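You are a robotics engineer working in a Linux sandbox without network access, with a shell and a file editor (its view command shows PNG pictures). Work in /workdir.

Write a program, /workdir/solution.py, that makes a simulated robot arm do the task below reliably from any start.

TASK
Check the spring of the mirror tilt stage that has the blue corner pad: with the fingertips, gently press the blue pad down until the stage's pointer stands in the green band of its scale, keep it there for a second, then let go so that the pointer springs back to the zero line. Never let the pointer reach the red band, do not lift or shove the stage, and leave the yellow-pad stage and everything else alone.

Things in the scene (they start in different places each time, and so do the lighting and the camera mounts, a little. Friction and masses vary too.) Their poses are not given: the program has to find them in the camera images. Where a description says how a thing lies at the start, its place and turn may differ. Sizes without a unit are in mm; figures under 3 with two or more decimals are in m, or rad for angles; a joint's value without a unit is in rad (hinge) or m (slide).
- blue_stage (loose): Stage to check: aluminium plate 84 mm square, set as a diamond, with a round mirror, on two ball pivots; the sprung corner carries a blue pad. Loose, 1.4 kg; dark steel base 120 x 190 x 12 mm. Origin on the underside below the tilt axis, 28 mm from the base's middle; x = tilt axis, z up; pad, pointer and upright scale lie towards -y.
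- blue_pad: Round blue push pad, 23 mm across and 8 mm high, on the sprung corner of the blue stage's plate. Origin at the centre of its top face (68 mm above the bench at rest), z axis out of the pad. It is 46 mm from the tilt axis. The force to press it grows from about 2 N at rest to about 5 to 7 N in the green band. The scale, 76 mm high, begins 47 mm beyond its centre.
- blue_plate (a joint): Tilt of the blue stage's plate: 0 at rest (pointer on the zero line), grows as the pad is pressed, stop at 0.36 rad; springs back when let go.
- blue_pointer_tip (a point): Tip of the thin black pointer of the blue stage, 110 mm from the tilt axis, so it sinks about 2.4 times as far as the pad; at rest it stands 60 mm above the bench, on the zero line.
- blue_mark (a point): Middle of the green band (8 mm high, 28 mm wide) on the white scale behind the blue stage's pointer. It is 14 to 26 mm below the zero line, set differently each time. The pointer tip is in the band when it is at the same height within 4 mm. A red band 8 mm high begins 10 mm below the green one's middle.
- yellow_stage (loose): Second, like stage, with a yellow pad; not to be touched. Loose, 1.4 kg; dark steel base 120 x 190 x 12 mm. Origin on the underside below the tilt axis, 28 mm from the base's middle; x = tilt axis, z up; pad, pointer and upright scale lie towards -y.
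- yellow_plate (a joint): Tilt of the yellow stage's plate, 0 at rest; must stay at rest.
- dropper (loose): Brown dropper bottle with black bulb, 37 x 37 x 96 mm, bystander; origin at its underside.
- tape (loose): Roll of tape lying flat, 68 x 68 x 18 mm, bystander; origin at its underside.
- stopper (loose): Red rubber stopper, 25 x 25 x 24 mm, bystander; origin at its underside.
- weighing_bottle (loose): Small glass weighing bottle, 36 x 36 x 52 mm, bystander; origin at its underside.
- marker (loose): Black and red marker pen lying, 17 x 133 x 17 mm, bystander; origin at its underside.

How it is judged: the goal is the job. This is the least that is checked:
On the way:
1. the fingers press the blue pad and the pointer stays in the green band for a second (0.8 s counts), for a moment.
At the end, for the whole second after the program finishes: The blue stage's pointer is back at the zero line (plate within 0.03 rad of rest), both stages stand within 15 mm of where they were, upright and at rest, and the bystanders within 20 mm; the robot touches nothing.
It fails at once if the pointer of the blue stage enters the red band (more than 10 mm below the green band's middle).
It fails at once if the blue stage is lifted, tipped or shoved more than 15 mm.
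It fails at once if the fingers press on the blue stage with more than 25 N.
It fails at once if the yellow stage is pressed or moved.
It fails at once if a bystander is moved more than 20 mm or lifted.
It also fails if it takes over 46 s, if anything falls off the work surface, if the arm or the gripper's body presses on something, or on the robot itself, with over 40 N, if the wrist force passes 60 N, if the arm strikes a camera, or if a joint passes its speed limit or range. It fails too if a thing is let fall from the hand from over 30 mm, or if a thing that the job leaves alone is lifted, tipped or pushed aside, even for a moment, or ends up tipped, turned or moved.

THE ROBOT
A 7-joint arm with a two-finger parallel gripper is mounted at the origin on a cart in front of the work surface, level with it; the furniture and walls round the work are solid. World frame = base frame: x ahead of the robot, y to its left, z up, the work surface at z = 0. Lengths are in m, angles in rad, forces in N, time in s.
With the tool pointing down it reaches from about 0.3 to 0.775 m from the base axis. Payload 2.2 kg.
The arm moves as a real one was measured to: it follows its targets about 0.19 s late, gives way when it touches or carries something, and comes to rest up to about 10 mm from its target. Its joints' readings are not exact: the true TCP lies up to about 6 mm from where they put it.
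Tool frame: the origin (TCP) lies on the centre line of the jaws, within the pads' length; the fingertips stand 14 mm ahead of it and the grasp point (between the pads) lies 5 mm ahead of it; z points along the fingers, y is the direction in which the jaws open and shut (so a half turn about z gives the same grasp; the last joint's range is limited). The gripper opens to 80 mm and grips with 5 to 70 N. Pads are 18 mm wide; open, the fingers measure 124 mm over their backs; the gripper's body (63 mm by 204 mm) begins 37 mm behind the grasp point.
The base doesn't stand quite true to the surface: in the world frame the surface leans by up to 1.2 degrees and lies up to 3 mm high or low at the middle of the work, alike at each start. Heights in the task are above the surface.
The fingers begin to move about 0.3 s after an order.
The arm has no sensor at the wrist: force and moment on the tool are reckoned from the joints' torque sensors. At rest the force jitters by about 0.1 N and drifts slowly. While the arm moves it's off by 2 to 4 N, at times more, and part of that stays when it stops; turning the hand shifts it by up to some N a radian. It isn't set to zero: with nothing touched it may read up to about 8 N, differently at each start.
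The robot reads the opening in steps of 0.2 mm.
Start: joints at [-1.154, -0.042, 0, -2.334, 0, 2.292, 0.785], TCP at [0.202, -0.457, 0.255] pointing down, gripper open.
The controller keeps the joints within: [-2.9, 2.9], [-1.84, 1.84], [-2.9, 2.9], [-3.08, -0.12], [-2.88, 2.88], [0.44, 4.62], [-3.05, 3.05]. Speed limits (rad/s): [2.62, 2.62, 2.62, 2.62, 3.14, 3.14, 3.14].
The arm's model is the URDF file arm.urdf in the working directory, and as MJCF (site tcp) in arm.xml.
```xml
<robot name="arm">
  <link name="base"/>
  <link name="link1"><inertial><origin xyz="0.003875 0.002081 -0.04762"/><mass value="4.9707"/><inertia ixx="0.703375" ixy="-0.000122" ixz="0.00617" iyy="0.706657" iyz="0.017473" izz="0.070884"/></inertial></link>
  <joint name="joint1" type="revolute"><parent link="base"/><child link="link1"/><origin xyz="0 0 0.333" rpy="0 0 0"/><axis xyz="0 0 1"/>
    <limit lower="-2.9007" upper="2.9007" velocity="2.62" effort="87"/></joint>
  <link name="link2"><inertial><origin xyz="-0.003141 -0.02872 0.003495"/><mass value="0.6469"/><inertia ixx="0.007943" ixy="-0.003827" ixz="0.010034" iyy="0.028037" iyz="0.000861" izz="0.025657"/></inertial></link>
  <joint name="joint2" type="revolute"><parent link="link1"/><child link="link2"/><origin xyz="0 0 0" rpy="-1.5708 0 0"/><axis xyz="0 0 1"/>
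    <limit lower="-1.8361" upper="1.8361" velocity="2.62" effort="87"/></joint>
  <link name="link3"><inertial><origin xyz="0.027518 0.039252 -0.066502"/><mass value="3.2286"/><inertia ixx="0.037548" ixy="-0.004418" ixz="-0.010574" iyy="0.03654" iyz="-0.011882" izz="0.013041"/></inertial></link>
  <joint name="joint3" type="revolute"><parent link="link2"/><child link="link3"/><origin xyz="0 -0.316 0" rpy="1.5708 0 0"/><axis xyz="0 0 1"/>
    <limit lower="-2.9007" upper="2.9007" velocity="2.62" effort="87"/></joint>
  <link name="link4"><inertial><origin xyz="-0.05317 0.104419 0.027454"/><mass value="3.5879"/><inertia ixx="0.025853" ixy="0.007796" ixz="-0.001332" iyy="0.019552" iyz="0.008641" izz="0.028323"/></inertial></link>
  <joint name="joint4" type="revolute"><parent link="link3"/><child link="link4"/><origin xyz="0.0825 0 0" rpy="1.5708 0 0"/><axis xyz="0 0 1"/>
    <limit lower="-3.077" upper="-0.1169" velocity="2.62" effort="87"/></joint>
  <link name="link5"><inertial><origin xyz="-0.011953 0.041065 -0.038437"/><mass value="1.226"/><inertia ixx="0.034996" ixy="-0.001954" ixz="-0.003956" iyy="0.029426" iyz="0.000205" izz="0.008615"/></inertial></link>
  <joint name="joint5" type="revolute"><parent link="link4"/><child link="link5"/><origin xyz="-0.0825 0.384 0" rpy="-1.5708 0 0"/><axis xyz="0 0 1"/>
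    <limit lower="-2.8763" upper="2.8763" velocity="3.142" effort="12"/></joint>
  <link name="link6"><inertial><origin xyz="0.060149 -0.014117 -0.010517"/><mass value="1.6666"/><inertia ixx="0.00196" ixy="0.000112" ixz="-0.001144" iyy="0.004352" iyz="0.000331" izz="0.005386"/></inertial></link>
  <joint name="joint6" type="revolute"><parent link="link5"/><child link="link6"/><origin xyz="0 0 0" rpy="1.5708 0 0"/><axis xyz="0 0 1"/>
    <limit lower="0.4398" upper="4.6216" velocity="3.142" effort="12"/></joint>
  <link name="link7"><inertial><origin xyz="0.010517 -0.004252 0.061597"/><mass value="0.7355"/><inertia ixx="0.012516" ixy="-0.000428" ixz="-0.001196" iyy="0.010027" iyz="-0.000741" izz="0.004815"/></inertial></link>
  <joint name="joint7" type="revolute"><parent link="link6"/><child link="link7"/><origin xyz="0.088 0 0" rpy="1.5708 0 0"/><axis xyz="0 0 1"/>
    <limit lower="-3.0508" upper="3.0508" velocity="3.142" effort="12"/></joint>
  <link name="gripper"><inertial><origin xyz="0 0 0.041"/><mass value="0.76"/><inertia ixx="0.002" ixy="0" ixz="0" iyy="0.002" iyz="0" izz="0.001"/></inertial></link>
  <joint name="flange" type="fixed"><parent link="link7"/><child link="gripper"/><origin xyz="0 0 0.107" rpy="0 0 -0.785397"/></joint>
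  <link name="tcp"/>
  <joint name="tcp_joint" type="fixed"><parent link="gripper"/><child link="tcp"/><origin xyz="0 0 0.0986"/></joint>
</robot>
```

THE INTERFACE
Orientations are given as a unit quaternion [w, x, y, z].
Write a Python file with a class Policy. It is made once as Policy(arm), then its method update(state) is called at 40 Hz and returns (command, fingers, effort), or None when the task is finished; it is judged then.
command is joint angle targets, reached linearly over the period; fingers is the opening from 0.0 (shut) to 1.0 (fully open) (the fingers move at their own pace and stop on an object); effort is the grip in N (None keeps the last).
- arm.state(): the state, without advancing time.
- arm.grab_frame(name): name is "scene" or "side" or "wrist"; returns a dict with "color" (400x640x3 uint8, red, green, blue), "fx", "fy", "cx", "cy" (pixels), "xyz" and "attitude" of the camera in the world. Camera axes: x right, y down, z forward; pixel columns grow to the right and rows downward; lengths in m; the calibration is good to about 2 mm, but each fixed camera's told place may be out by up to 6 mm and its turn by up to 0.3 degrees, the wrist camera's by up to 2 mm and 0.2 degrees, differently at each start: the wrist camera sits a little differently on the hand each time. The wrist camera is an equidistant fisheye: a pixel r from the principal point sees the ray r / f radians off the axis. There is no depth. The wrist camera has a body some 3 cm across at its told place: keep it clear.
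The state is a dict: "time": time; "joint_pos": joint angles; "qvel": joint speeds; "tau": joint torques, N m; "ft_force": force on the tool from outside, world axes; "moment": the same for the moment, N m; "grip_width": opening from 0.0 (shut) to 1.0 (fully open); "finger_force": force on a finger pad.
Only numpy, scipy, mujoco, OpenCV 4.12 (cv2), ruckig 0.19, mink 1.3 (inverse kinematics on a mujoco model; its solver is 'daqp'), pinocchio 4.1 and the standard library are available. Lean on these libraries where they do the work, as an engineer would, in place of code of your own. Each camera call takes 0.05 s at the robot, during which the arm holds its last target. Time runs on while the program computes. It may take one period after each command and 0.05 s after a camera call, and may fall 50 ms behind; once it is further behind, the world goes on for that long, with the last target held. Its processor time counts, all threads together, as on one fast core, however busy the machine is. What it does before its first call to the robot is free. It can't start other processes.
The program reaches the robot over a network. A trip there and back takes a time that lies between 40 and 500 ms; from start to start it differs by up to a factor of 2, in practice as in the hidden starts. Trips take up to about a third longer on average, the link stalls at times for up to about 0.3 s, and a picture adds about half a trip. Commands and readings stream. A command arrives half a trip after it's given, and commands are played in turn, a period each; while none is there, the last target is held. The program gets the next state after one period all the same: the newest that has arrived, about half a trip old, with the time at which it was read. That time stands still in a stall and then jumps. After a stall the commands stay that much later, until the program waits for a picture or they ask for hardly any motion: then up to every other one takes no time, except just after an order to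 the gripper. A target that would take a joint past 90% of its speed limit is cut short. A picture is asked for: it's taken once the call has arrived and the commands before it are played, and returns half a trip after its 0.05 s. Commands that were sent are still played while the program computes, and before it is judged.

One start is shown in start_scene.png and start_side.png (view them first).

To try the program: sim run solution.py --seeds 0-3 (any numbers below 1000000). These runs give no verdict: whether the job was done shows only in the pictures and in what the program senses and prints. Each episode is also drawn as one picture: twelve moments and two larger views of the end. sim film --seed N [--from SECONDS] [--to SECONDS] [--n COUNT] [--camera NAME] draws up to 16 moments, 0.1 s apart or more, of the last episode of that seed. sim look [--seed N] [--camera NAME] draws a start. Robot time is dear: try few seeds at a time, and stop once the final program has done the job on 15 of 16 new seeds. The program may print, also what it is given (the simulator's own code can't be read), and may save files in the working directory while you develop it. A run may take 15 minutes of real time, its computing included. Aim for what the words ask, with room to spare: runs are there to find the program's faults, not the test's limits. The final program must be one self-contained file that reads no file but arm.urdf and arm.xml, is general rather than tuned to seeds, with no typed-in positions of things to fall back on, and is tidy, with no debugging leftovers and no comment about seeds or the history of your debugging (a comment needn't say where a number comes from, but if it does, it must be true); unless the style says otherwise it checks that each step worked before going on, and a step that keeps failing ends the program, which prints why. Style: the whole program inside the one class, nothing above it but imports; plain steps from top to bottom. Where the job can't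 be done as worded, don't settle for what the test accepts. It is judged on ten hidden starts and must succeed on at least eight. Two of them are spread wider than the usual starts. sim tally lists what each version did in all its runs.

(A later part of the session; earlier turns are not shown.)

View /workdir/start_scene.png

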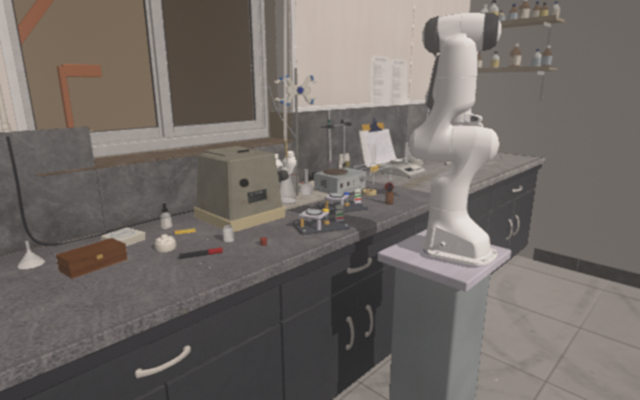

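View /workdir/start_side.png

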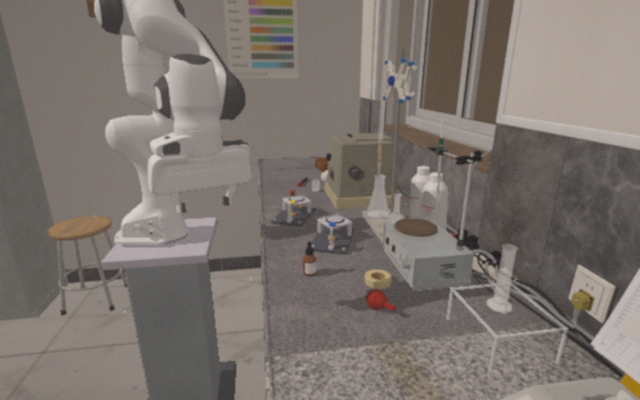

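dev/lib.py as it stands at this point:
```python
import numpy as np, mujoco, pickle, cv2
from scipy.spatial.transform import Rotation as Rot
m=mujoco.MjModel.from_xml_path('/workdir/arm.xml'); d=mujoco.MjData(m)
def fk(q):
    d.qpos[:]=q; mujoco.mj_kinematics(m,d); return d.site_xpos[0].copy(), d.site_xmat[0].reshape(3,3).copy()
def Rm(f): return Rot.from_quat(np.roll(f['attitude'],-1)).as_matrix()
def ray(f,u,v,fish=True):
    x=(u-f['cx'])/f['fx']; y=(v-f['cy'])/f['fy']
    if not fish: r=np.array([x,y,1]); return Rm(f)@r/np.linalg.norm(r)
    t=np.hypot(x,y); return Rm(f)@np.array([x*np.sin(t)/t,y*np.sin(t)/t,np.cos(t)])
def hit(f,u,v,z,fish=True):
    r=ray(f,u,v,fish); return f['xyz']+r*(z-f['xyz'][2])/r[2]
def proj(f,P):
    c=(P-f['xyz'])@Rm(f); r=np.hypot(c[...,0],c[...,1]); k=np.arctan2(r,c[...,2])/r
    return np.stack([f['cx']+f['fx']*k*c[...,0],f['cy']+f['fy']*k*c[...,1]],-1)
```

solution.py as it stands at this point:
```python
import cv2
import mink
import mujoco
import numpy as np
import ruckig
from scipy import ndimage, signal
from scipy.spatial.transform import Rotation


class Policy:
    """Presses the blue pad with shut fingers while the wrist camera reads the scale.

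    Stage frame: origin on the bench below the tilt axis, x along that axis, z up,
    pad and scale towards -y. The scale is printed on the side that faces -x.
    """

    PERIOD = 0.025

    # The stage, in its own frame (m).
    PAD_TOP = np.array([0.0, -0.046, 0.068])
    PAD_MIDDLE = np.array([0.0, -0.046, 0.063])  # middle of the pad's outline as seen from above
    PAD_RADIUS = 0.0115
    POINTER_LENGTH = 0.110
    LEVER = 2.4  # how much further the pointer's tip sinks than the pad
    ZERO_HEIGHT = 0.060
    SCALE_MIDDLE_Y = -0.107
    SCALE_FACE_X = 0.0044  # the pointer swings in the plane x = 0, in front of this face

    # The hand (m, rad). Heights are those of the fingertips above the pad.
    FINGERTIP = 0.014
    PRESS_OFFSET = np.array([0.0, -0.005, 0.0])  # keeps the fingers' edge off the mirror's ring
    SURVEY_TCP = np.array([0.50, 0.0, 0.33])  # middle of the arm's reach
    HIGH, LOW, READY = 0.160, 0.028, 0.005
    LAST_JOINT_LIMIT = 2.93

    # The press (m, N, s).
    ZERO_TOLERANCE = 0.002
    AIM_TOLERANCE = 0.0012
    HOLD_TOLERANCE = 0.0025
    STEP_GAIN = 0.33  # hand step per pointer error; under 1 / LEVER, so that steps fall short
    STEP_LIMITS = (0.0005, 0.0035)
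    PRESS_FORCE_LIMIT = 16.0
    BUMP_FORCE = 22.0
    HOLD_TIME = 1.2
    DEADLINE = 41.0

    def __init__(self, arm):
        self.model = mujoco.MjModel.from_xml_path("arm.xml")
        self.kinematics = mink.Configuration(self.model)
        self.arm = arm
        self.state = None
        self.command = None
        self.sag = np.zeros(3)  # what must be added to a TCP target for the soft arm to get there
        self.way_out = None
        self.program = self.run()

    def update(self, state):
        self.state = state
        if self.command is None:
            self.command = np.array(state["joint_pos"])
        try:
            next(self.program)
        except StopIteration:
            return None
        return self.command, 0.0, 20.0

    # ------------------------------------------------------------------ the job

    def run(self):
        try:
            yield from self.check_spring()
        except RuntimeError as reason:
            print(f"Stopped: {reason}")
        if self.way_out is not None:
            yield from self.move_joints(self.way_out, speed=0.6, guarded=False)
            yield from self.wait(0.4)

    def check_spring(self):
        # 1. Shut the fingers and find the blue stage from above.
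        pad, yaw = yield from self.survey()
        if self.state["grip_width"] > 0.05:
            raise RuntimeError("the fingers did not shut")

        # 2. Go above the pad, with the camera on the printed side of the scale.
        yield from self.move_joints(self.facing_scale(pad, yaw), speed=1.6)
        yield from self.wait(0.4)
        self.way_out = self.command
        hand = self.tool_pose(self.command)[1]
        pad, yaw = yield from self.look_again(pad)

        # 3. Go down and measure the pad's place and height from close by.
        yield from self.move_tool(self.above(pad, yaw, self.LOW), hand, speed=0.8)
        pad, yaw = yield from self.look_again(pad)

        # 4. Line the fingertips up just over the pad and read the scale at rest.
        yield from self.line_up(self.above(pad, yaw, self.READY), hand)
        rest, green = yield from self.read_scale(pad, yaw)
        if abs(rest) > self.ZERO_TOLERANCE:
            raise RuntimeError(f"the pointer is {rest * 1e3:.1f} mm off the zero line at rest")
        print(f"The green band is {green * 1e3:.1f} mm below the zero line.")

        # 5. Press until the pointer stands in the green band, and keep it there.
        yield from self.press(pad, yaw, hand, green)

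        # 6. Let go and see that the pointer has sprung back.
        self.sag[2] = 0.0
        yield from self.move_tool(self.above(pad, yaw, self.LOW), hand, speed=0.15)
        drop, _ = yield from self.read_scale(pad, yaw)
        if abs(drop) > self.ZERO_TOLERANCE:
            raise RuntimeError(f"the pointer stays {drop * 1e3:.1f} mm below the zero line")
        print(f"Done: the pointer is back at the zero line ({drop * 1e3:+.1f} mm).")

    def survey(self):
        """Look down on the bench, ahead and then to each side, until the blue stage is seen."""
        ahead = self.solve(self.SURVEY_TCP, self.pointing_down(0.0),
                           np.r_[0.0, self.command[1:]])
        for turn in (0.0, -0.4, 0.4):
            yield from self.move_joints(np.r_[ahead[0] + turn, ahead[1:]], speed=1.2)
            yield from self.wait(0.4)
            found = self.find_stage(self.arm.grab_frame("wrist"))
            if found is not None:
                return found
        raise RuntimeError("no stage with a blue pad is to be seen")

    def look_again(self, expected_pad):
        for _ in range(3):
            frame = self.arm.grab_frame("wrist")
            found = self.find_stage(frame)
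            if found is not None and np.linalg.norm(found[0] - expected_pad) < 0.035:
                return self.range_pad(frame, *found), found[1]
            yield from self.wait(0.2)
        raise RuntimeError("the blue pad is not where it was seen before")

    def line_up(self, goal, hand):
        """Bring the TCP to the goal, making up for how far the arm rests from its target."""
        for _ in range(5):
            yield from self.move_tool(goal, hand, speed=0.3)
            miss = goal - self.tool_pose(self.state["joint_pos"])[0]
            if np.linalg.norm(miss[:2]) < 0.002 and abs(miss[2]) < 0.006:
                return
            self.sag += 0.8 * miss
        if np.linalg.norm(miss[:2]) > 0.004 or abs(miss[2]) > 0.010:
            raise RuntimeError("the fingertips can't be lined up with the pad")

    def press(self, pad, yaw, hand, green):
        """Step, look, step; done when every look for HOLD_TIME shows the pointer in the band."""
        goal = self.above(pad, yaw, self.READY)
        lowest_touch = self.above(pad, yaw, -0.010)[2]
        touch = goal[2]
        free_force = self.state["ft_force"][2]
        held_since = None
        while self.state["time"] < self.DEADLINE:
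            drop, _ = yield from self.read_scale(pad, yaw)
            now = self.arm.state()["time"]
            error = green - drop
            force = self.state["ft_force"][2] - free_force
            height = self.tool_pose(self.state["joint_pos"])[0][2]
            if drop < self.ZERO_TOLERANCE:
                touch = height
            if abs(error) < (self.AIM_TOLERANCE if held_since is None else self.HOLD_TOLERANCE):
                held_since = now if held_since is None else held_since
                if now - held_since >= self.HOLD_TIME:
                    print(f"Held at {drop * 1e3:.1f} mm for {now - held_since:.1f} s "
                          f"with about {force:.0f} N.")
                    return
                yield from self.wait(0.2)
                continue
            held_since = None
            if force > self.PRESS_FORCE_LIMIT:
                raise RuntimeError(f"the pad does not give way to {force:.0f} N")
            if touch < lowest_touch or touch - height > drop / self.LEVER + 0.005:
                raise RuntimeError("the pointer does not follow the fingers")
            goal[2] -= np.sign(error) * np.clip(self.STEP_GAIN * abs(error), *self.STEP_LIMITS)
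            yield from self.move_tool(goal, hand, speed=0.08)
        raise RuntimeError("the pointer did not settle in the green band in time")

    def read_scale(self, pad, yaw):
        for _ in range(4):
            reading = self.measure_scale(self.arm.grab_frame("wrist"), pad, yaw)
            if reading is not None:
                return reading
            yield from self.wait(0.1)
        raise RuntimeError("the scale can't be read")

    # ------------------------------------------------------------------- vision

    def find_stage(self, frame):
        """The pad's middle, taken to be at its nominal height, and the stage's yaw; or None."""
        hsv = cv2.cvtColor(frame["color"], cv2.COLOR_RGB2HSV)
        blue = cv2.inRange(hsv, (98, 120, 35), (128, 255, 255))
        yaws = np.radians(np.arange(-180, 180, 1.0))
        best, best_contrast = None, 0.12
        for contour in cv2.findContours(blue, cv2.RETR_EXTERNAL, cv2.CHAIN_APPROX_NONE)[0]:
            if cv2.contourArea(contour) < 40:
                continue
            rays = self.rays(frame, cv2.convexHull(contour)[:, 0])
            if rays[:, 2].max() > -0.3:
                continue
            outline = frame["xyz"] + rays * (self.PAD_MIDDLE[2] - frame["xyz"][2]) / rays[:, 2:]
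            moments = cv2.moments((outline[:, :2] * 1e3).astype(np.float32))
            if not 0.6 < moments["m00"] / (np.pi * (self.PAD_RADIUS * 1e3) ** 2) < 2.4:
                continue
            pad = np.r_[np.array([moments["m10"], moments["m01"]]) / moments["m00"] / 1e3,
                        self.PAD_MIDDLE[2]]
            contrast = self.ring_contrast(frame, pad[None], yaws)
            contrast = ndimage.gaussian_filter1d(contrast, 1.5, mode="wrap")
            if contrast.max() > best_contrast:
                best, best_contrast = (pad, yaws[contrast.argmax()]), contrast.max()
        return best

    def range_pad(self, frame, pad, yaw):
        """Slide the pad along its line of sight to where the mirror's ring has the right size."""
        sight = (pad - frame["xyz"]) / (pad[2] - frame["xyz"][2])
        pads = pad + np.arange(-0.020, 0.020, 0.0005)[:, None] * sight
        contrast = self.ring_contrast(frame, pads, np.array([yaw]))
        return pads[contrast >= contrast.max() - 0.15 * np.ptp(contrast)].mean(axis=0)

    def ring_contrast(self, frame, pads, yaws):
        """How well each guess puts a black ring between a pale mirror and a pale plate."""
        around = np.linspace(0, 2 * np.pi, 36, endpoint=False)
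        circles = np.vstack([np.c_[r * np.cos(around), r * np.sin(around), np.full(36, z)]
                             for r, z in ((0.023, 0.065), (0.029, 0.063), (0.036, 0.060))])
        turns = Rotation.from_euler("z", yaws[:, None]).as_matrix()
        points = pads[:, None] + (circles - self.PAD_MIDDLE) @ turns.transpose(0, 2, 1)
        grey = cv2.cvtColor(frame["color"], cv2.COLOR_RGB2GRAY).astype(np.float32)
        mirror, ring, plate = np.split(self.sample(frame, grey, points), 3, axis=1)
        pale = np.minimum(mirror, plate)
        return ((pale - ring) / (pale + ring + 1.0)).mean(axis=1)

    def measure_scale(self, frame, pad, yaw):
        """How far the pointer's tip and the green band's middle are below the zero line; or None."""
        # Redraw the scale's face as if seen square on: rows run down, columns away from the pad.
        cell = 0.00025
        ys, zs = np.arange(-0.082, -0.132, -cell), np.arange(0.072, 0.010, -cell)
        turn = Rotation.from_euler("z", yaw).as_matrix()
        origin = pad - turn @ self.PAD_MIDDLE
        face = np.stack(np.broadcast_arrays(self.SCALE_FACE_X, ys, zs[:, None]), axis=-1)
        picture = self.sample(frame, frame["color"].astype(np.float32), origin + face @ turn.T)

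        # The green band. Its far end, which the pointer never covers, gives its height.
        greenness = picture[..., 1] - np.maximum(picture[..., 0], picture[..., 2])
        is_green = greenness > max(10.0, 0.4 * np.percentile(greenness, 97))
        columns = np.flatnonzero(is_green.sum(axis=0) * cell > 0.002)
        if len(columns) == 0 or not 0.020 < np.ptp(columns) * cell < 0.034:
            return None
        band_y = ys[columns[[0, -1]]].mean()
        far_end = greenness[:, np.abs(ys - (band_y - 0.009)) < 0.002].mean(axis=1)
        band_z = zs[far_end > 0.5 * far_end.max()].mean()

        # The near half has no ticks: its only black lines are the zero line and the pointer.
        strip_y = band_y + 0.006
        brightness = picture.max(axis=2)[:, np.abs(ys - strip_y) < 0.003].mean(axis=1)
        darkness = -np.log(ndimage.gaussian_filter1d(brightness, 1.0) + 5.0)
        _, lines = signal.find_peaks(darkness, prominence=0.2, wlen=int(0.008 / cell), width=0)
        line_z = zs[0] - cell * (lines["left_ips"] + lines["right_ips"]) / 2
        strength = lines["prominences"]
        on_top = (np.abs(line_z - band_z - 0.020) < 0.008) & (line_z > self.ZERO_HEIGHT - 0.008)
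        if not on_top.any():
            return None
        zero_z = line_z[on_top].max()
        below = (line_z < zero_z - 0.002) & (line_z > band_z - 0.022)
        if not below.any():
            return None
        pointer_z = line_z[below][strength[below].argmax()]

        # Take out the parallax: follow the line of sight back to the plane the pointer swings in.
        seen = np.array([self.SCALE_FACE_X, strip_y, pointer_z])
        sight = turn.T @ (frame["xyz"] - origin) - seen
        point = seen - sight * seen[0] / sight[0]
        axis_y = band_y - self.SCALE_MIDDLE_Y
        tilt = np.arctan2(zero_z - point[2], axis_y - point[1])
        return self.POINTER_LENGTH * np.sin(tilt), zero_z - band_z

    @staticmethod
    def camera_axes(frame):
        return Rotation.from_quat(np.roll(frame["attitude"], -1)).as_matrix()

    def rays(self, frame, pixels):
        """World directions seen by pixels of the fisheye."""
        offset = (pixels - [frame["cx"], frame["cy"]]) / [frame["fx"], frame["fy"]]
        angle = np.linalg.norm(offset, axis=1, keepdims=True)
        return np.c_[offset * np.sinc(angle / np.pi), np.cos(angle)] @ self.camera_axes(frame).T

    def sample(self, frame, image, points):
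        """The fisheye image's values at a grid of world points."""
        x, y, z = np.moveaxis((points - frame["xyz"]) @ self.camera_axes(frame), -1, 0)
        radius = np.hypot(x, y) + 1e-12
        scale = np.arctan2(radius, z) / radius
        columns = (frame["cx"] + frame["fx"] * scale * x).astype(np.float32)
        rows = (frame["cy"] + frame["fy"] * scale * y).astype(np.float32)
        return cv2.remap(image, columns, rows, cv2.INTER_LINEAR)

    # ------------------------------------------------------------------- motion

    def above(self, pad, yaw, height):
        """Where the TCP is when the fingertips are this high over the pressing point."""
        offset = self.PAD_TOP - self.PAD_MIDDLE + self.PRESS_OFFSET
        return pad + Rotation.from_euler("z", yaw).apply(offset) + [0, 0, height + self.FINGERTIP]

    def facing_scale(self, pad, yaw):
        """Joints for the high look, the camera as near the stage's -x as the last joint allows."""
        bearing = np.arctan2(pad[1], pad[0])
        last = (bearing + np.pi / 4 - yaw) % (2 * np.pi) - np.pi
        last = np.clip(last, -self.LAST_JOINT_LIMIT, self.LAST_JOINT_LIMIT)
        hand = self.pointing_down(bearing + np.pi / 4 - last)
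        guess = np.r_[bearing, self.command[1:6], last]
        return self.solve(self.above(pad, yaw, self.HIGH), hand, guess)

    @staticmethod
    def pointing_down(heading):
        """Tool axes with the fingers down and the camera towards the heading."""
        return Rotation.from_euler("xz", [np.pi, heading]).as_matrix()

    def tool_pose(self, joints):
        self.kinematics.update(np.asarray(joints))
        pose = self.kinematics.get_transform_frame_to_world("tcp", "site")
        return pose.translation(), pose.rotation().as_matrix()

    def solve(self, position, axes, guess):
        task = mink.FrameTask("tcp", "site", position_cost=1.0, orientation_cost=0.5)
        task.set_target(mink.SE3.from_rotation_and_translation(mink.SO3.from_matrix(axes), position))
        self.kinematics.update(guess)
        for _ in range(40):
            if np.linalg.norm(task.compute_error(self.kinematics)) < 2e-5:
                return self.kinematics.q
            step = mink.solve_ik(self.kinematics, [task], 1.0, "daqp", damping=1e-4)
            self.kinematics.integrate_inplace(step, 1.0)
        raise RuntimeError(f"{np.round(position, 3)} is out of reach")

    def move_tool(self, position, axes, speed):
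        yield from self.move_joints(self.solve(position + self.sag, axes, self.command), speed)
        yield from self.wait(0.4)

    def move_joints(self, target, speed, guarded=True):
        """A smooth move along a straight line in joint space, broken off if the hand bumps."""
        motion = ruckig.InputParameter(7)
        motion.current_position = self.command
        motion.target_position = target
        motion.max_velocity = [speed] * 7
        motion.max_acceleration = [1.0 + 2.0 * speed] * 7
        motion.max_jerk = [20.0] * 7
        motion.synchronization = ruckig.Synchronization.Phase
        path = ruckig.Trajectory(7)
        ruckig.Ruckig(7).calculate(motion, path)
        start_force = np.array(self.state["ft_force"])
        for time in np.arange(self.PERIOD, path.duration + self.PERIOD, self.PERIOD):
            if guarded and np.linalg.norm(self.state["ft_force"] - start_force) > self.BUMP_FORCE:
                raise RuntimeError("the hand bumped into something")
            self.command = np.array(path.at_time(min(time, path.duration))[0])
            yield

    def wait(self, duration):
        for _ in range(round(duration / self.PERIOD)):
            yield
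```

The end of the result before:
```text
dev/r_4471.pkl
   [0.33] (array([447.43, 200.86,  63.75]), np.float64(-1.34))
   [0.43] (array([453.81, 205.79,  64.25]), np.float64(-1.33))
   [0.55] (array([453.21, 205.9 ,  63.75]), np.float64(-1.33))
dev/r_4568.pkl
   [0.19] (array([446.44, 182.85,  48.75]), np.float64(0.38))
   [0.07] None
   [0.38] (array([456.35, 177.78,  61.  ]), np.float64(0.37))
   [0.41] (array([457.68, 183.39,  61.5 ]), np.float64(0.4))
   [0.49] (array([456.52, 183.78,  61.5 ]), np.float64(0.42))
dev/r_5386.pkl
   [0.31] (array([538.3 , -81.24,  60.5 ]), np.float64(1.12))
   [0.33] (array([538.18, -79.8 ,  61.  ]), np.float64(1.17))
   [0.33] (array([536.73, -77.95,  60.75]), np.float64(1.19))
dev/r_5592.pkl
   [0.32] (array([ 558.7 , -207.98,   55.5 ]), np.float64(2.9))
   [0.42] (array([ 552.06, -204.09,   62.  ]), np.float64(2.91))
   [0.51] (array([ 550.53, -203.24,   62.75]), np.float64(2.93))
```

```bash
cd /workdir; cat >> dev/tail.py <<'E'
    def run(s):
        s.before=[s.arm.a.grab_frame(n) for n in ('scene','side')]
        yield from super().run()
        after=[s.arm.a.grab_frame(n) for n in ('scene','side')]
        pickle.dump((s.before,after),open(f'dev/ba_{s.tag}.pkl','wb'))
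E
cat solution.py dev/tail.py > dev/logged.py; sim run dev/logged.py --seeds 4-7; python -c "
import pickle,glob,cv2,numpy as np
rows=[]
for fn in sorted(glob.glob('dev/ba_*')):
    b,a=pickle.load(open(fn,'rb')); r=[]
    for k,(x,y) in enumerate(((240,160),(240,170))):
        B=b[k]['color'][y:y+110,x:x+170,::-1]; A=a[k]['color'][y:y+110,x:x+170,::-1]
        r+=[A,cv2.convertScaleAbs(cv2.absdiff(A,B),alpha=3)]
    rows.append(np.hstack(r))
cv2.imwrite('/tmp/a.png',cv2.resize(np.vstack(rows),None,fx=2.5,fy=2.5,interpolation=cv2.INTER_CUBIC))"
```

View /tmp/a.png

```text
seed 4: ran (20.73 s)
  peaks (forces smoothed over 0.04 s; joint_speed as a share of its limit): {'wrist_N': 7.2, 'joint_speed': 0.51}
  printed:
    find 2.1667 (array([479.3, 251.2,  63. ]), np.float64(1.66))
    find 4.5333 (array([482.6, 256.1,  63. ]), np.float64(1.62))
    find 5.9417 (array([480.8, 255.5,  63. ]), np.float64(1.66))
    7.74 [ 0.4 22.8] [-1.3  1.5  7.7] [-3.4  0.3 -2.2]
    The green band is 22.8 mm below the zero line.
    7.89 [ 0.4 22.8] [-1.3  1.5  7.7] [-3.1  0.5 -2.4]
    8.68 [ 0.4 22.7] [-1.4  1.8  3.9] [-3.7  0.9 -0.6]
    9.5 [ 1.7 22.8] [-1.3  1.7  3.3] [-4.  -0.3  1.4]
    10.29 [ 5.6 22.7] [-1.4  1.2  1.4] [-4.1 -0.5  2.5]
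    11.12 [ 8.6 22.7] [-1.4  0.9  0.3] [-4.7 -0.6  3.2]
    11.93 [13.9 22.8] [-1.4  0.4 -1.4] [-3.5 -0.4  4. ]
    12.72 [18.  22.6] [-1.5 -0.  -2.9] [-3.3  0.1  5.6]
    13.47 [19.9 22.6] [-1.5 -0.2 -3.6] [-3.3  0.5  6.9]
    14.19 [21.1 22.6] [-1.5 -0.3 -4.1] [-2.8  0.2  7. ]
    14.91 [21.7 22.6] [-1.5 -0.4 -4.4] [-2.8  0.1  7.2]
    15.27 [21.7 22.6] [-1.5 -0.4 -4.4] [-2.8  0.   7.3]
    15.6 [21.7 22.6] [-1.5 -0.4 -4.4] [-2.8 -0.   7.5]
    15.95 [21.7 22.6] [-1.5 -0.4 -4.4] [-2.8 -0.1  7.4]
    16.29 [21.7 22.6] [-1.5 -0.4 -4.4] [-3.  -0.1  7.4]
    Held at 21.7 mm for 1.4 s with about 10 N.
    17.78 [ 0.5 23.3] [ 1.6 -6.1 25.8] [-3.1  1.5 -1.7]
    Done: the pointer is back at the zero line (+0.5 mm).
    tag 4793
seed 5: ran (23.35 s)
  peaks (forces smoothed over 0.04 s; joint_speed as a share of its limit): {'wrist_N': 11.1, 'joint_speed': 0.51}
  printed:
    find 2.2667 (array([ 516.2, -214. ,   63. ]), np.float64(-1.29))
    find 4.9833 (array([ 510.4, -211.1,   63. ]), np.float64(-1.31))
    find 6.4083 (array([ 509.6, -209.6,   63. ]), np.float64(-1.31))
    7.58 [-0.1 25.8] [-0.6 -0.2  8.3] [ 1.4 -7.4 -1.5]
    The green band is 25.8 mm below the zero line.
    7.73 [-0.1 25.6] [-0.6 -0.2  8.3] [ 1.3 -7.6 -1.5]
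    8.55 [-0.1 25.9] [-0.6 -0.3  6.6] [ 2.  -7.3 -0.6]
    9.47 [ 0.  25.9] [-0.8 -0.5  2.9] [ 2.7 -6.6  1. ]
    10.27 [-0.1 25.8] [-1.  -0.8 -0.6] [ 3.1 -7.5 -1.3]
    11.09 [ 0.2 25.9] [-0.9 -0.7 -1. ] [ 1.5 -7.8  2.3]
    11.93 [ 2.2 25.8] [-1.  -0.9 -1.8] [-0.2 -8.1  3.6]
    12.74 [ 7.4 25.9] [-1.  -1.5 -3.7] [-2.  -8.2  4.3]
    13.54 [12.6 25.8] [-1.  -2.  -5.7] [-2.2 -9.3  4.8]
    14.34 [18.3 25.9] [-1.  -2.5 -7.8] [-3.1 -8.7  7.5]
    15.13 [22.  25.9] [-1.  -2.7 -9.2] [-4.6 -8.8  9.8]
    15.88 [23.4 26.1] [-1.  -2.8 -9.9] [-4.8 -8.3  9.5]
    16.59 [24.4 25.8] [ -1.   -2.9 -10.4] [-4.  -8.8  8.7]
    17.31 [25.1 25.9] [ -1.   -2.9 -10.7] [-4.5 -8.8  9.1]
    17.66 [25.1 26.1] [ -1.   -2.9 -10.7] [-4.7 -8.7  9.1]
    18.02 [25.1 26. ] [ -1.   -2.9 -10.7] [-4.5 -8.7  9.1]
    18.38 [25.1 25.9] [ -1.   -2.9 -10.7] [-4.6 -8.6  8.9]
    18.74 [25.1 25.9] [ -1.   -2.9 -10.7] [-4.7 -8.7  9. ]
    Held at 25.1 mm for 1.4 s with about 11 N.
    20.38 [-0.1 25.5] [ 3.6  5.4 26.5] [ 1.1 -6.6 -1.2]
    Done: the pointer is back at the zero line (-0.1 mm).
    tag 5161
seed 6: ran (22.42 s)
  peaks (forces smoothed over 0.04 s; joint_speed as a share of its limit): {'wrist_N': 8.4, 'joint_speed': 0.51}
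  printed:
    find 2.1833 (array([428.3, 239.3,  63. ]), np.float64(-0.31))
    find 4.8333 (array([434.2, 247.6,  63. ]), np.float64(-0.28))
    find 6.2667 (array([433.1, 247.9,  63. ]), np.float64(-0.28))
    8.87 [ 0.1 15.5] [-0.  -0.4  5.4] [-2.1  0.3  1.8]
    The green band is 15.5 mm below the zero line.
    9.03 [ 0.1 15.5] [ 0.  -0.4  5.4] [-1.8  0.6  1.8]
    9.81 [ 0.1 15.6] [-0.1 -0.5  1.8] [-0.9 -1.   1.3]
    10.76 [ 0.1 15.5] [ 0.1 -0.3 -1.6] [-3.4 -0.8  1.9]
    11.57 [ 0.7 15.5] [ 0.1 -0.3 -3.1] [-2.2 -3.   5. ]
    12.53 [ 2.3 15.6] [ 0.1 -0.5 -3.6] [-3.  -3.5  5.2]
    13.37 [ 7.9 15.7] [ 0.1 -1.1 -5.6] [-3.1 -3.7  5.2]
    14.16 [11.4 15.6] [ 0.1 -1.5 -7. ] [-3.4 -4.8  6.2]
    15.06 [13.1 15.6] [ 0.1 -1.7 -7.7] [-4.2 -5.1  7.6]
    15.82 [14.1 15.7] [ 0.1 -1.8 -8.2] [-3.9 -4.5  7.9]
    16.54 [14.7 15.5] [ 0.1 -1.9 -8.5] [-4.1 -4.9  8.6]
    16.93 [14.7 15.5] [ 0.1 -1.9 -8.5] [-4.  -5.   8.5]
    17.39 [14.7 15.5] [ 0.1 -1.9 -8.5] [-4.1 -4.8  8.5]
    17.77 [14.8 15.5] [ 0.1 -1.9 -8.5] [-4.1 -4.7  8.5]
    Held at 14.8 mm for 1.2 s with about 7 N.
    19.41 [-0.1 15.2] [ 6.6  6.2 26.1] [0.3 0.6 0.5]
    Done: the pointer is back at the zero line (-0.1 mm).
    tag 4282
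seed 7: ran (22.05 s)
  peaks (forces smoothed over 0.04 s; joint_speed as a share of its limit): {'wrist_N': 6.87, 'joint_speed': 0.51}
  printed:
    find 2.2167 (array([582.2, -77.4,  63. ]), np.float64(1.45))
    find 4.3833 (array([578.5, -76.8,  63. ]), np.float64(1.48))
    find 5.7917 (array([577. , -75.4,  63. ]), np.float64(1.52))
    6.98 [ 0.2 21.9] [-1.6  1.1  8. ] [ 1.8 -4.2  0.6]
    The green band is 21.9 mm below the zero line.
    7.15 [ 0.3 21.9] [-1.6  1.1  8. ] [ 1.6 -4.3  0.5]
    8.01 [ 0.3 21.9] [-1.6  1.2  6.3] [ 1.8 -3.4  1.5]
    8.82 [ 0.3 21.8] [-1.6  1.5  2.5] [ 1.4 -5.1  0.9]
    9.68 [ 1.1 21.7] [-1.6  1.3  1.2] [-0.2 -4.6  2.3]
    10.52 [ 4.4 21.8] [-1.6  0.9 -0.4] [ 0.1 -3.4  1.6]
    11.36 [ 7.  21.8] [-1.6  0.6 -1.4] [ 1.4 -2.4  3.6]
    12.19 [11.5 21.7] [-1.7  0.2 -2.9] [ 2.4 -4.1  4.3]
    13.04 [15.9 21.7] [-1.7 -0.2 -4.5] [ 3.  -1.7  6.6]
    13.82 [18.2 21.7] [-1.7 -0.4 -5.3] [ 2.8 -2.7  7.5]
    14.58 [19.6 21.6] [-1.7 -0.5 -5.9] [ 1.3 -4.2  8. ]
    15.33 [20.4 21.7] [-1.7 -0.6 -6.2] [ 1.8 -4.5  7.5]
    16.04 [21.  21.7] [-1.7 -0.7 -6.4] [ 1.7 -4.3  7.8]
    16.4 [21.  21.7] [-1.7 -0.7 -6.4] [ 1.5 -4.4  7.8]
    16.8 [21.  21.7] [-1.7 -0.7 -6.4] [ 1.6 -4.3  7.8]
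    17.18 [21.  21.7] [-1.7 -0.7 -6.4] [ 1.5 -4.4  7.7]
    17.53 [21.  21.7] [-1.7 -0.7 -6.4] [ 1.6 -4.4  7.7]
    Held at 21.0 mm for 1.5 s with about 8 N.
    19.08 [ 0.3 22.3] [-2.1 -6.3 26.3] [ 1.6 -4.5 -0.8]
    Done: the pointer is back at the zero line (+0.3 mm).
    tag 5821
seed 4 drawn, picture: /workdir/pics/film_11_4.png
seed 5 drawn, picture: /workdir/pics/film_11_5.png
seed 6 drawn, picture: /workdir/pics/film_11_6.png
seed 7 drawn, picture: /workdir/pics/film_11_7.png
4 run
```

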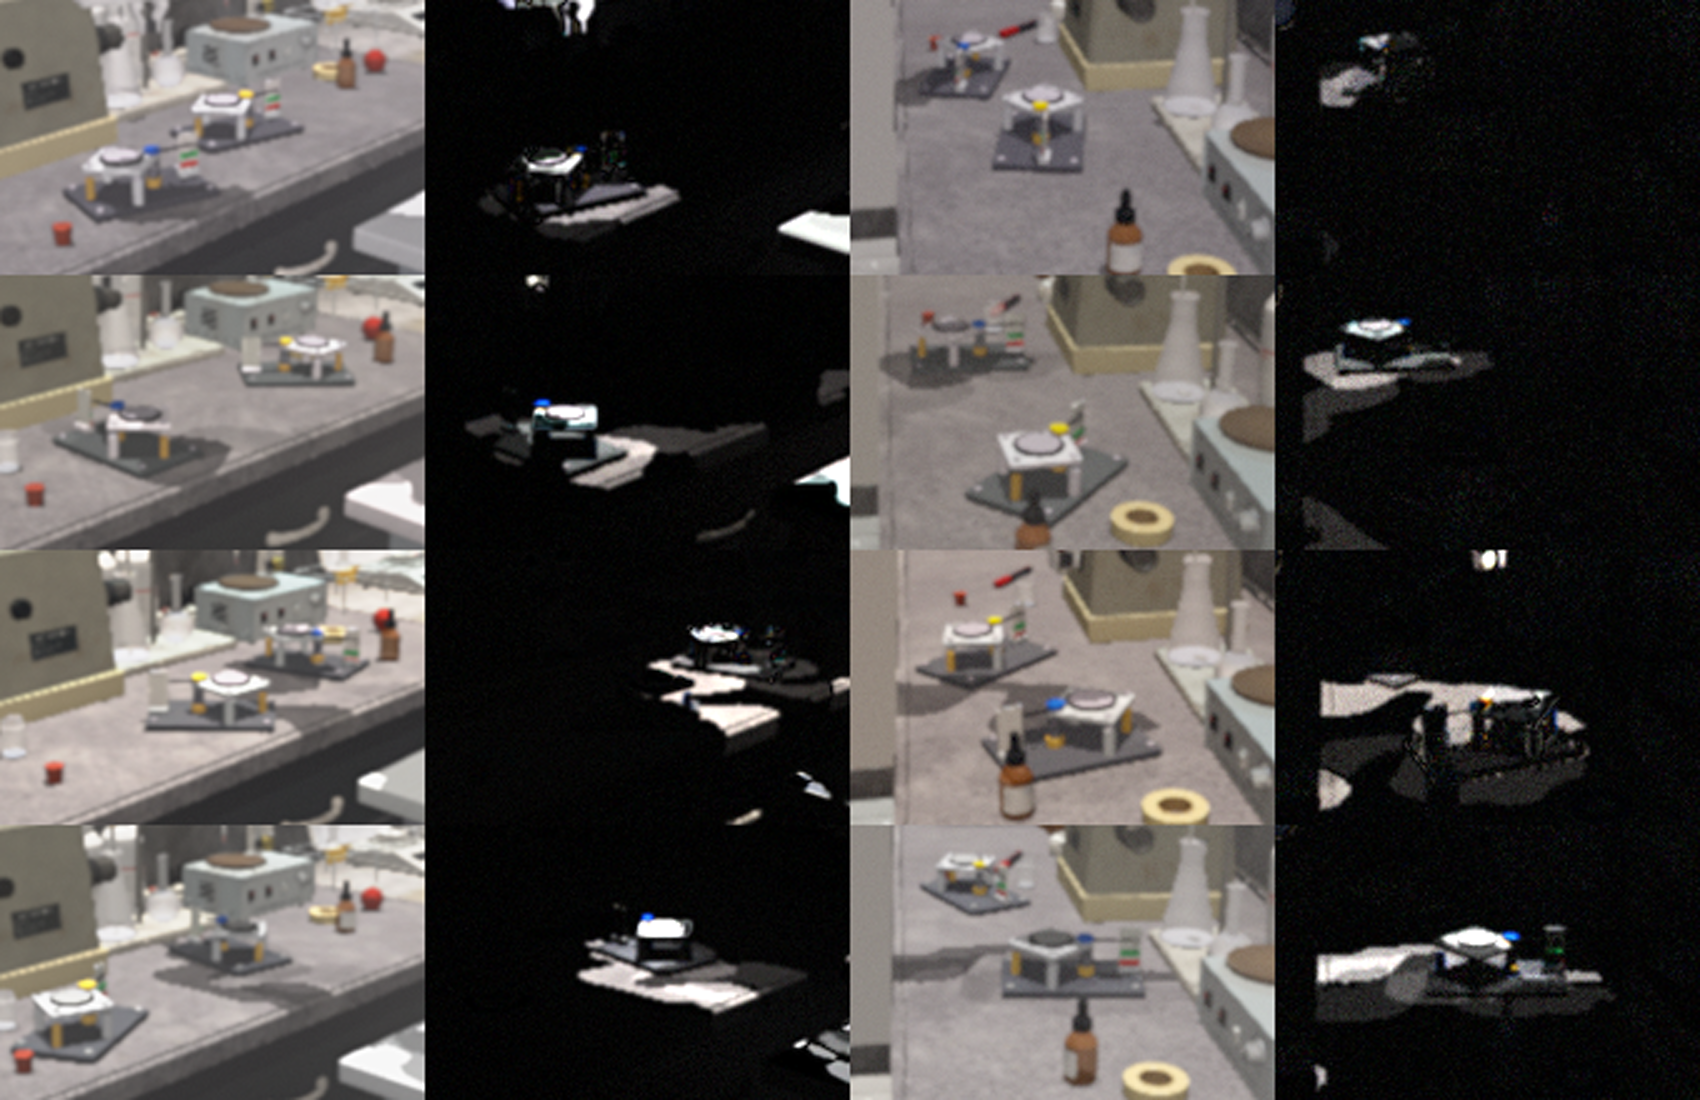

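```bash
cd /workdir; cat > dev/shift.py <<'E'
import sys,glob; sys.path.insert(0,'dev'); sys.path.insert(0,'.')
from lib import *
from solution import Policy
np.set_printoptions(precision=1,suppress=True,linewidth=170)
P=Policy(None)
# stage's screws relative to the bench texture, per frame, in mm
def ortho(f,o,R,xs,ys,z):
    G=np.stack(np.broadcast_arrays(xs[:,None],ys,z),-1); g=np.log(f['color'].mean(2).astype('f4')+5)
    return P.sample(f,g,o+G@R.T)
def off(a,b):
    a=a-cv2.GaussianBlur(a,None,12); b=b-cv2.GaussianBlur(b,None,12)
    r=cv2.matchTemplate(b,a[32:-32,32:-32],cv2.TM_CCOEFF_NORMED); _,v,_,l=cv2.minMaxLoc(r); return (np.array(l[::-1])-32)*.25,v
for fn in sys.argv[1:]:
    fr,log,rd=pickle.load(open(fn,'rb')); i0,pad,yaw,_=rd[0]; R=Rot.from_euler('z',yaw).as_matrix(); o=pad-R@P.PAD_MIDDLE; print(fn,round(yaw,2))
    A=lambda a,b:np.arange(a,b,.00025)
    for j in [r[0] for r in rd[-6::3]]+[rd[-1][0]]:
        f0,f=fr[i0][1],fr[j][1]; out=[]
        for y in (-.111,.055):
            s,v=off(*[ortho(x,o,R,A(-.064,-.032),A(y-.016,y+.016),.014) for x in (f0,f)])
            b,w=off(*[ortho(x,o,R,A(-.105,-.065),A(y-.025,y+.025),0.) for x in (f0,f)])
            out+=[s-b,round(min(v,w),2)]
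        print('  ',j,*out)
E
python dev/shift.py dev/r_*.pkl; python -c "
import sys; sys.path.insert(0,'dev')
from lib import *
np.set_printoptions(precision=1,suppress=True,linewidth=170)
for t in (5161,):
  fr,log,rd=pickle.load(open(f'dev/r_{t}.pkl','rb')); t0=fr[-2][2]['time']; p0=fk(fr[-2][2]['joint_pos'])[0]
  for st,q in [l for l in log if t0<l[0]['time']<t0+1.5][::2]: print(round(st['time'],2),(fk(st['joint_pos'])[0]-p0)*1e3,st['ft_force'])
"
```

```text
dev/r_4282.pkl -0.28
   12 [0. 0.] 0.97 [0.  0.2] 0.99
   15 [0. 0.] 0.97 [0. 0.] 0.99
   17 [0.8 0.5] 0.97 [0.2 0.5] 0.97
dev/r_4471.pkl -1.33
   14 [-0.2  0.2] 0.79 [0. 0.] 0.99
   17 [-0.2  0.2] 0.79 [0. 0.] 0.99
   19 [-0.2  2. ] 0.91 [-0.2  2.2] 0.99
dev/r_4568.pkl 0.42
   16 [-1.2  1. ] 0.76 [0. 0.] 0.98
   19 [-1.2  0.8] 0.76 [0. 0.] 0.98
   21 [ 2.5 -0.2] 0.56 [1.8 0.2] 0.94
dev/r_4793.pkl 1.66
   13 [0. 0.] 0.97 [0.2 0.5] 0.91
   16 [0. 0.] 0.97 [0.2 0.5] 0.91
   18 [0.  0.2] 0.93 [-0.2  0. ] 0.91
dev/r_5161.pkl -1.31
   16 [-4.8  5.2] 0.54 [0. 0.] 0.97
   19 [-4.8  5.2] 0.54 [0. 0.] 0.97
   21 [ 1.5 -1.2] 0.53 [0.8 1. ] 0.84
dev/r_5386.pkl 1.19
   15 [0. 0.] 0.99 [-1.  -0.5] 0.83
   18 [0. 0.] 0.99 [-1.  -0.5] 0.83
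   20 [0. 0.] 0.99 [0.2 0. ] 0.95
dev/r_5592.pkl 2.93
   15 [0. 0.] 0.98 [-0.2 -0.2] 0.99
   18 [0. 0.] 0.98 [-0.2 -0.2] 0.99
   20 [-1.   0.5] 0.74 [-0.8  0.5] 0.98
dev/r_5821.pkl 1.52
   15 [ 0.  -0.2] 0.96 [0. 0.] 0.97
   18 [ 0.  -0.2] 0.96 [0. 0.] 0.97
   20 [-0.2  0.2] 0.96 [0. 0.] 0.96
18.77 [-0.  0. -0.] [-4.8 -8.6  9.2]
18.82 [-0.  0. -0.] [-4.7 -8.7  8.9]
18.87 [-0.  0. -0.] [-4.5 -8.8  9. ]
18.92 [0. 0. 0.] [-4.6 -8.8  9. ]
18.97 [-0.  0.  0.] [-4.6 -8.6  9. ]
19.02 [ 0. -0.  0.] [-4.6 -8.7  9.1]
19.07 [0. 0. 0.] [-4.7 -8.7  9.1]
19.12 [0. 0. 0.] [-4.7 -8.8  8.9]
19.17 [ 0.1 -0.   0.2] [-6.2 -7.8  9. ]
19.22 [ 0.3 -0.1  0.8] [-6.8 -5.7  8.3]
19.27 [ 0.7 -0.3  1.6] [-5.6 -5.1  8. ]
19.32 [ 1.3 -0.4  2.9] [-4.3 -5.7  6. ]
19.37 [ 2.  -0.5  4.4] [-2.7 -4.3  4. ]
19.41 [ 2.6 -0.5  5.8] [-1.9 -5.9  4.4]
19.47 [ 3.7 -0.6  7.9] [-0.3 -8.1  1.7]
19.52 [ 4.7 -0.6 10.1] [ 2.6 -9.1 -1. ]
19.57 [ 5.5 -0.8 11.6] [ 2.3 -7.7  0.6]
19.62 [ 6.2 -1.1 13.5] [ 2.7 -7.6 -0.6]
19.67 [ 6.9 -1.4 15.5] [ 2.5 -7.6 -0.8]
19.7 [ 7.2 -1.5 16.9] [ 2.8 -7.  -0.6]
19.77 [ 7.7 -1.7 20.2] [ 2.1 -6.2 -0.5]
19.82 [ 7.9 -1.8 23. ] [ 1.7 -8.1 -2. ]
19.88 [ 8.2 -1.9 26.5] [ 0.4 -8.  -1.6]
19.91 [ 8.3 -2.  28.5] [ 2.1 -8.2 -1.5]
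19.96 [ 8.6 -2.1 31.4] [ 1.5 -8.  -1.1]
20.02 [ 8.9 -2.2 34.2] [ 2.3 -8.6 -1.2]
20.07 [ 9.1 -2.3 35.8] [ 0.6 -6.8 -1.2]
20.1 [ 9.2 -2.3 36.5] [ 1.2 -7.  -1.8]
20.15 [ 9.3 -2.4 37.1] [ 1.6 -5.8 -0.8]
20.22 [ 9.3 -2.4 37.2] [ 1.3 -6.2 -1.1]
```

```bash
cd /workdir; python - <<'E'
s=open('solution.py').read()
def rep(a,b):
    global s
    assert s.count(a)==1,a
    s=s.replace(a,b)
rep("""        yield from self.press(pad, yaw, hand, green)

        # 6. Let go and see that the pointer has sprung back.
        self.sag[2] = 0.0
""","""        pressed = yield from self.press(pad, yaw, hand, green)

        # 6. Let go without dragging the stage, and see that the pointer has sprung back.
        self.sag[:2] -= self.REVERSAL_SWING * pad[:2] / np.linalg.norm(pad[:2])
        yield from self.move_tool(pressed + [0.0, 0.0, self.REVERSAL_LIFT], hand, speed=0.08)
        self.sag[2] = 0.0
""")
rep("""                    return
                yield from self.wait(0.2)""","""                    return goal
                yield from self.wait(0.2)""")
rep('''"""Step, look, step; done when every look for HOLD_TIME shows the pointer in the band."""''','''"""Look and step until the pointer has stayed in the band; returns the last TCP goal."""''')
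rep("    LAST_JOINT_LIMIT = 2.93\n","""    LAST_JOINT_LIMIT = 2.93
    # Turning from down to up, joint friction swings the hand outwards over the first of the lift.
    REVERSAL_SWING, REVERSAL_LIFT = 0.008, 0.020
""")
open('solution.py','w').write(s)
E
cat solution.py dev/tail.py > dev/logged.py; rm dev/r_*.pkl; sim run dev/logged.py --seeds 0,2,5 | grep -v '^    [0-9]*\.[0-9]* \[' ; python dev/shift.py dev/r_*.pkl;  python -c "
import sys,glob; sys.path.insert(0,'dev')
from lib import *
np.set_printoptions(precision=1,suppress=True,linewidth=170)
for t in glob.glob('dev/r_*'):
  print(t);fr,log,rd=pickle.load(open(t,'rb')); t0=fr[-2][2]['time']; p0=fk(fr[-2][2]['joint_pos'])[0]
  for st,q in [l for l in log if t0+.2<l[0]['time']<t0+2.5][::6]: print(round(st['time'],2),(fk(st['joint_pos'])[0]-p0)*1e3,st['ft_force'])
"
```

```text
seed 0: ran (24.39 s)
  peaks (forces smoothed over 0.04 s; joint_speed as a share of its limit): {'wrist_N': 10.84, 'joint_speed': 0.5}
  printed:
    find 2.2667 (array([447. , 201.4,  63. ]), np.float64(-1.34))
    find 4.3083 (array([454. , 205.4,  63. ]), np.float64(-1.33))
    find 5.775 (array([453.4, 205.4,  63. ]), np.float64(-1.33))
    The green band is 26.1 mm below the zero line.
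    Held at 25.4 mm for 1.6 s with about 10 N.
    Done: the pointer is back at the zero line (-0.1 mm).
    tag 4470
seed 2: ran (23.85 s)
  peaks (forces smoothed over 0.04 s; joint_speed as a share of its limit): {'wrist_N': 8.57, 'joint_speed': 0.51}
  printed:
    find 2.2667 (array([452.2, 175.5,  63. ]), np.float64(0.38))
    find 5.3917 (array([457.1, 183.2,  63. ]), np.float64(0.4))
    find 6.8167 (array([455.6, 183.4,  63. ]), np.float64(0.42))
    The green band is 22.7 mm below the zero line.
    Held at 21.6 mm for 1.5 s with about 8 N.
    Done: the pointer is back at the zero line (+0.1 mm).
    tag 4521
seed 5: ran (24.47 s)
  peaks (forces smoothed over 0.04 s; joint_speed as a share of its limit): {'wrist_N': 10.61, 'joint_speed': 0.51}
  printed:
    find 2.2667 (array([ 516.2, -214. ,   63. ]), np.float64(-1.29))
    find 4.9833 (array([ 510.4, -211.1,   63. ]), np.float64(-1.31))
    find 6.4083 (array([ 509.6, -209.6,   63. ]), np.float64(-1.31))
    The green band is 25.8 mm below the zero line.
    Held at 25.1 mm for 1.4 s with about 11 N.
    Done: the pointer is back at the zero line (-0.1 mm).
    tag 5161
seed 0 drawn, picture: /workdir/pics/film_14_0.png
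seed 2 drawn, picture: /workdir/pics/film_14_2.png
seed 5 drawn, picture: /workdir/pics/film_14_5.png
3 run
dev/r_4470.pkl -1.33
   15 [-0.2  0.2] 0.77 [0.  0.2] 0.98
   18 [-0.2  0.2] 0.77 [0.  0.2] 0.98
   20 [0.2 0. ] 0.85 [ 0.  -0.2] 0.99
dev/r_4521.pkl 0.42
   14 [-3.5 -7.8] 0.7 [-0.2  0. ] 0.98
   17 [-3.5 -7.8] 0.69 [-0.2  0. ] 0.98
   19 [3.  0.5] 0.59 [0. 0.] 0.98
dev/r_5161.pkl -1.31
   16 [-4.8  5.2] 0.54 [0. 0.] 0.97
   19 [-4.8  5.2] 0.54 [0. 0.] 0.97
   21 [-0.5  1. ] 0.74 [0.2 0. ] 0.96
dev/r_5161.pkl
18.97 [-0.  0.  0.] [-4.6 -8.6  9. ]
19.12 [-0.  0.  0.] [-4.7 -8.8  9. ]
19.27 [0. 0. 0.] [-4.7 -8.7  9. ]
19.41 [ 0.  -0.   0.6] [-2.9 -8.2  8.3]
19.57 [ 0.2 -0.   2.7] [-0.5 -7.8  7.4]
19.7 [0.6 0.2 4.8] [ 1.3 -6.9  5.2]
19.88 [1.1 0.4 7. ] [ 0.4 -7.5  3.3]
20.02 [1.2 0.4 7.4] [ 0.9 -8.2  3.4]
20.15 [1.2 0.4 7.3] [ 0.8 -8.   3.5]
20.32 [1.2 0.4 7.4] [ 0.8 -8.   3.4]
20.47 [1.6 0.4 8.4] [ 1.3 -7.2  1.9]
20.62 [ 2.9  0.4 12.3] [ 1.4 -9.  -1.4]
20.77 [ 4.3 -0.3 18.1] [ 1.4 -7.4 -1. ]
20.92 [ 4.9 -0.5 26.9] [ 1.2 -7.8 -0.9]
21.06 [ 4.9 -0.5 34.5] [ 3.3 -8.  -1.1]
21.22 [ 4.1 -0.2 37.1] [ 3.4 -9.  -0.3]
dev/r_4521.pkl
18.36 [0. 0. 0.] [-3.1 -4.   3.3]
18.51 [ 0. -0.  0.] [-3.1 -3.9  3.1]
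18.66 [0. 0. 0.] [-3.1 -3.9  3.2]
18.81 [0.2 0.1 0.3] [-5.5 -3.4  2.8]
18.94 [0.1 0.1 0.8] [-5.4 -2.3  2.1]
18.97 [0.1 0.1 1. ] [-5.6 -1.8  1.8]
19.26 [-0.4  0.8  4.2] [-4.4 -2.   0. ]
19.4 [-0.5  1.   5. ] [-3.4 -2.5 -1. ]
19.56 [-0.6  1.2  5.7] [-3.6 -1.7 -1.8]
19.7 [-0.6  1.3  5.8] [-3.9 -1.8 -1.5]
19.86 [-0.6  1.4  6.2] [-4.9 -1.6 -3.2]
20.01 [0.3 2.3 9.4] [-1.7 -1.8 -6.2]
20.16 [ 1.3  2.7 15. ] [-3.2 -1.6 -5.7]
20.31 [ 2.   2.9 23.1] [-2.1 -1.5 -5. ]
20.45 [ 2.8  3.2 30.9] [-1.3 -2.2 -4.4]
20.61 [ 3.   3.3 34.7] [-1.5 -1.5 -5.4]
dev/r_4470.pkl
18.74 [-0. -0. -0.] [-7.5 -6.7  3.7]
18.88 [-0.  0. -0.] [-7.5 -6.7  3.6]
19.04 [-0. -0. -0.] [-7.4 -6.8  3.5]
19.19 [0.1 0.  0.2] [-8.7 -6.6  3.1]
19.34 [0.2 0.1 1.5] [-7.7 -7.5  1.2]
19.48 [0.5 0.2 3.6] [-4.7 -7.4  0.9]
19.64 [1.  0.3 6. ] [-2.9 -5.8  0.4]
19.78 [1.3 0.4 7.4] [-2.8 -6.7  0. ]
19.93 [1.4 0.3 7.6] [-3.  -6.7 -0.5]
20.09 [1.4 0.4 7.6] [-3.  -6.7 -0.3]
20.25 [1.5 0.4 7.9] [-3.4 -7.2 -1.6]
20.39 [ 2.4  0.6 10.4] [-0.5 -6.5 -5. ]
20.55 [ 4.4  1.5 15.1] [ 0.4 -6.4 -6.4]
20.69 [ 5.3  1.9 21.3] [-0.8 -5.6 -6.4]
20.84 [ 6.   2.2 29.8] [-1.1 -7.1 -5.7]
20.98 [ 6.6  2.4 36.5] [-1.5 -5.6 -4.7]
```

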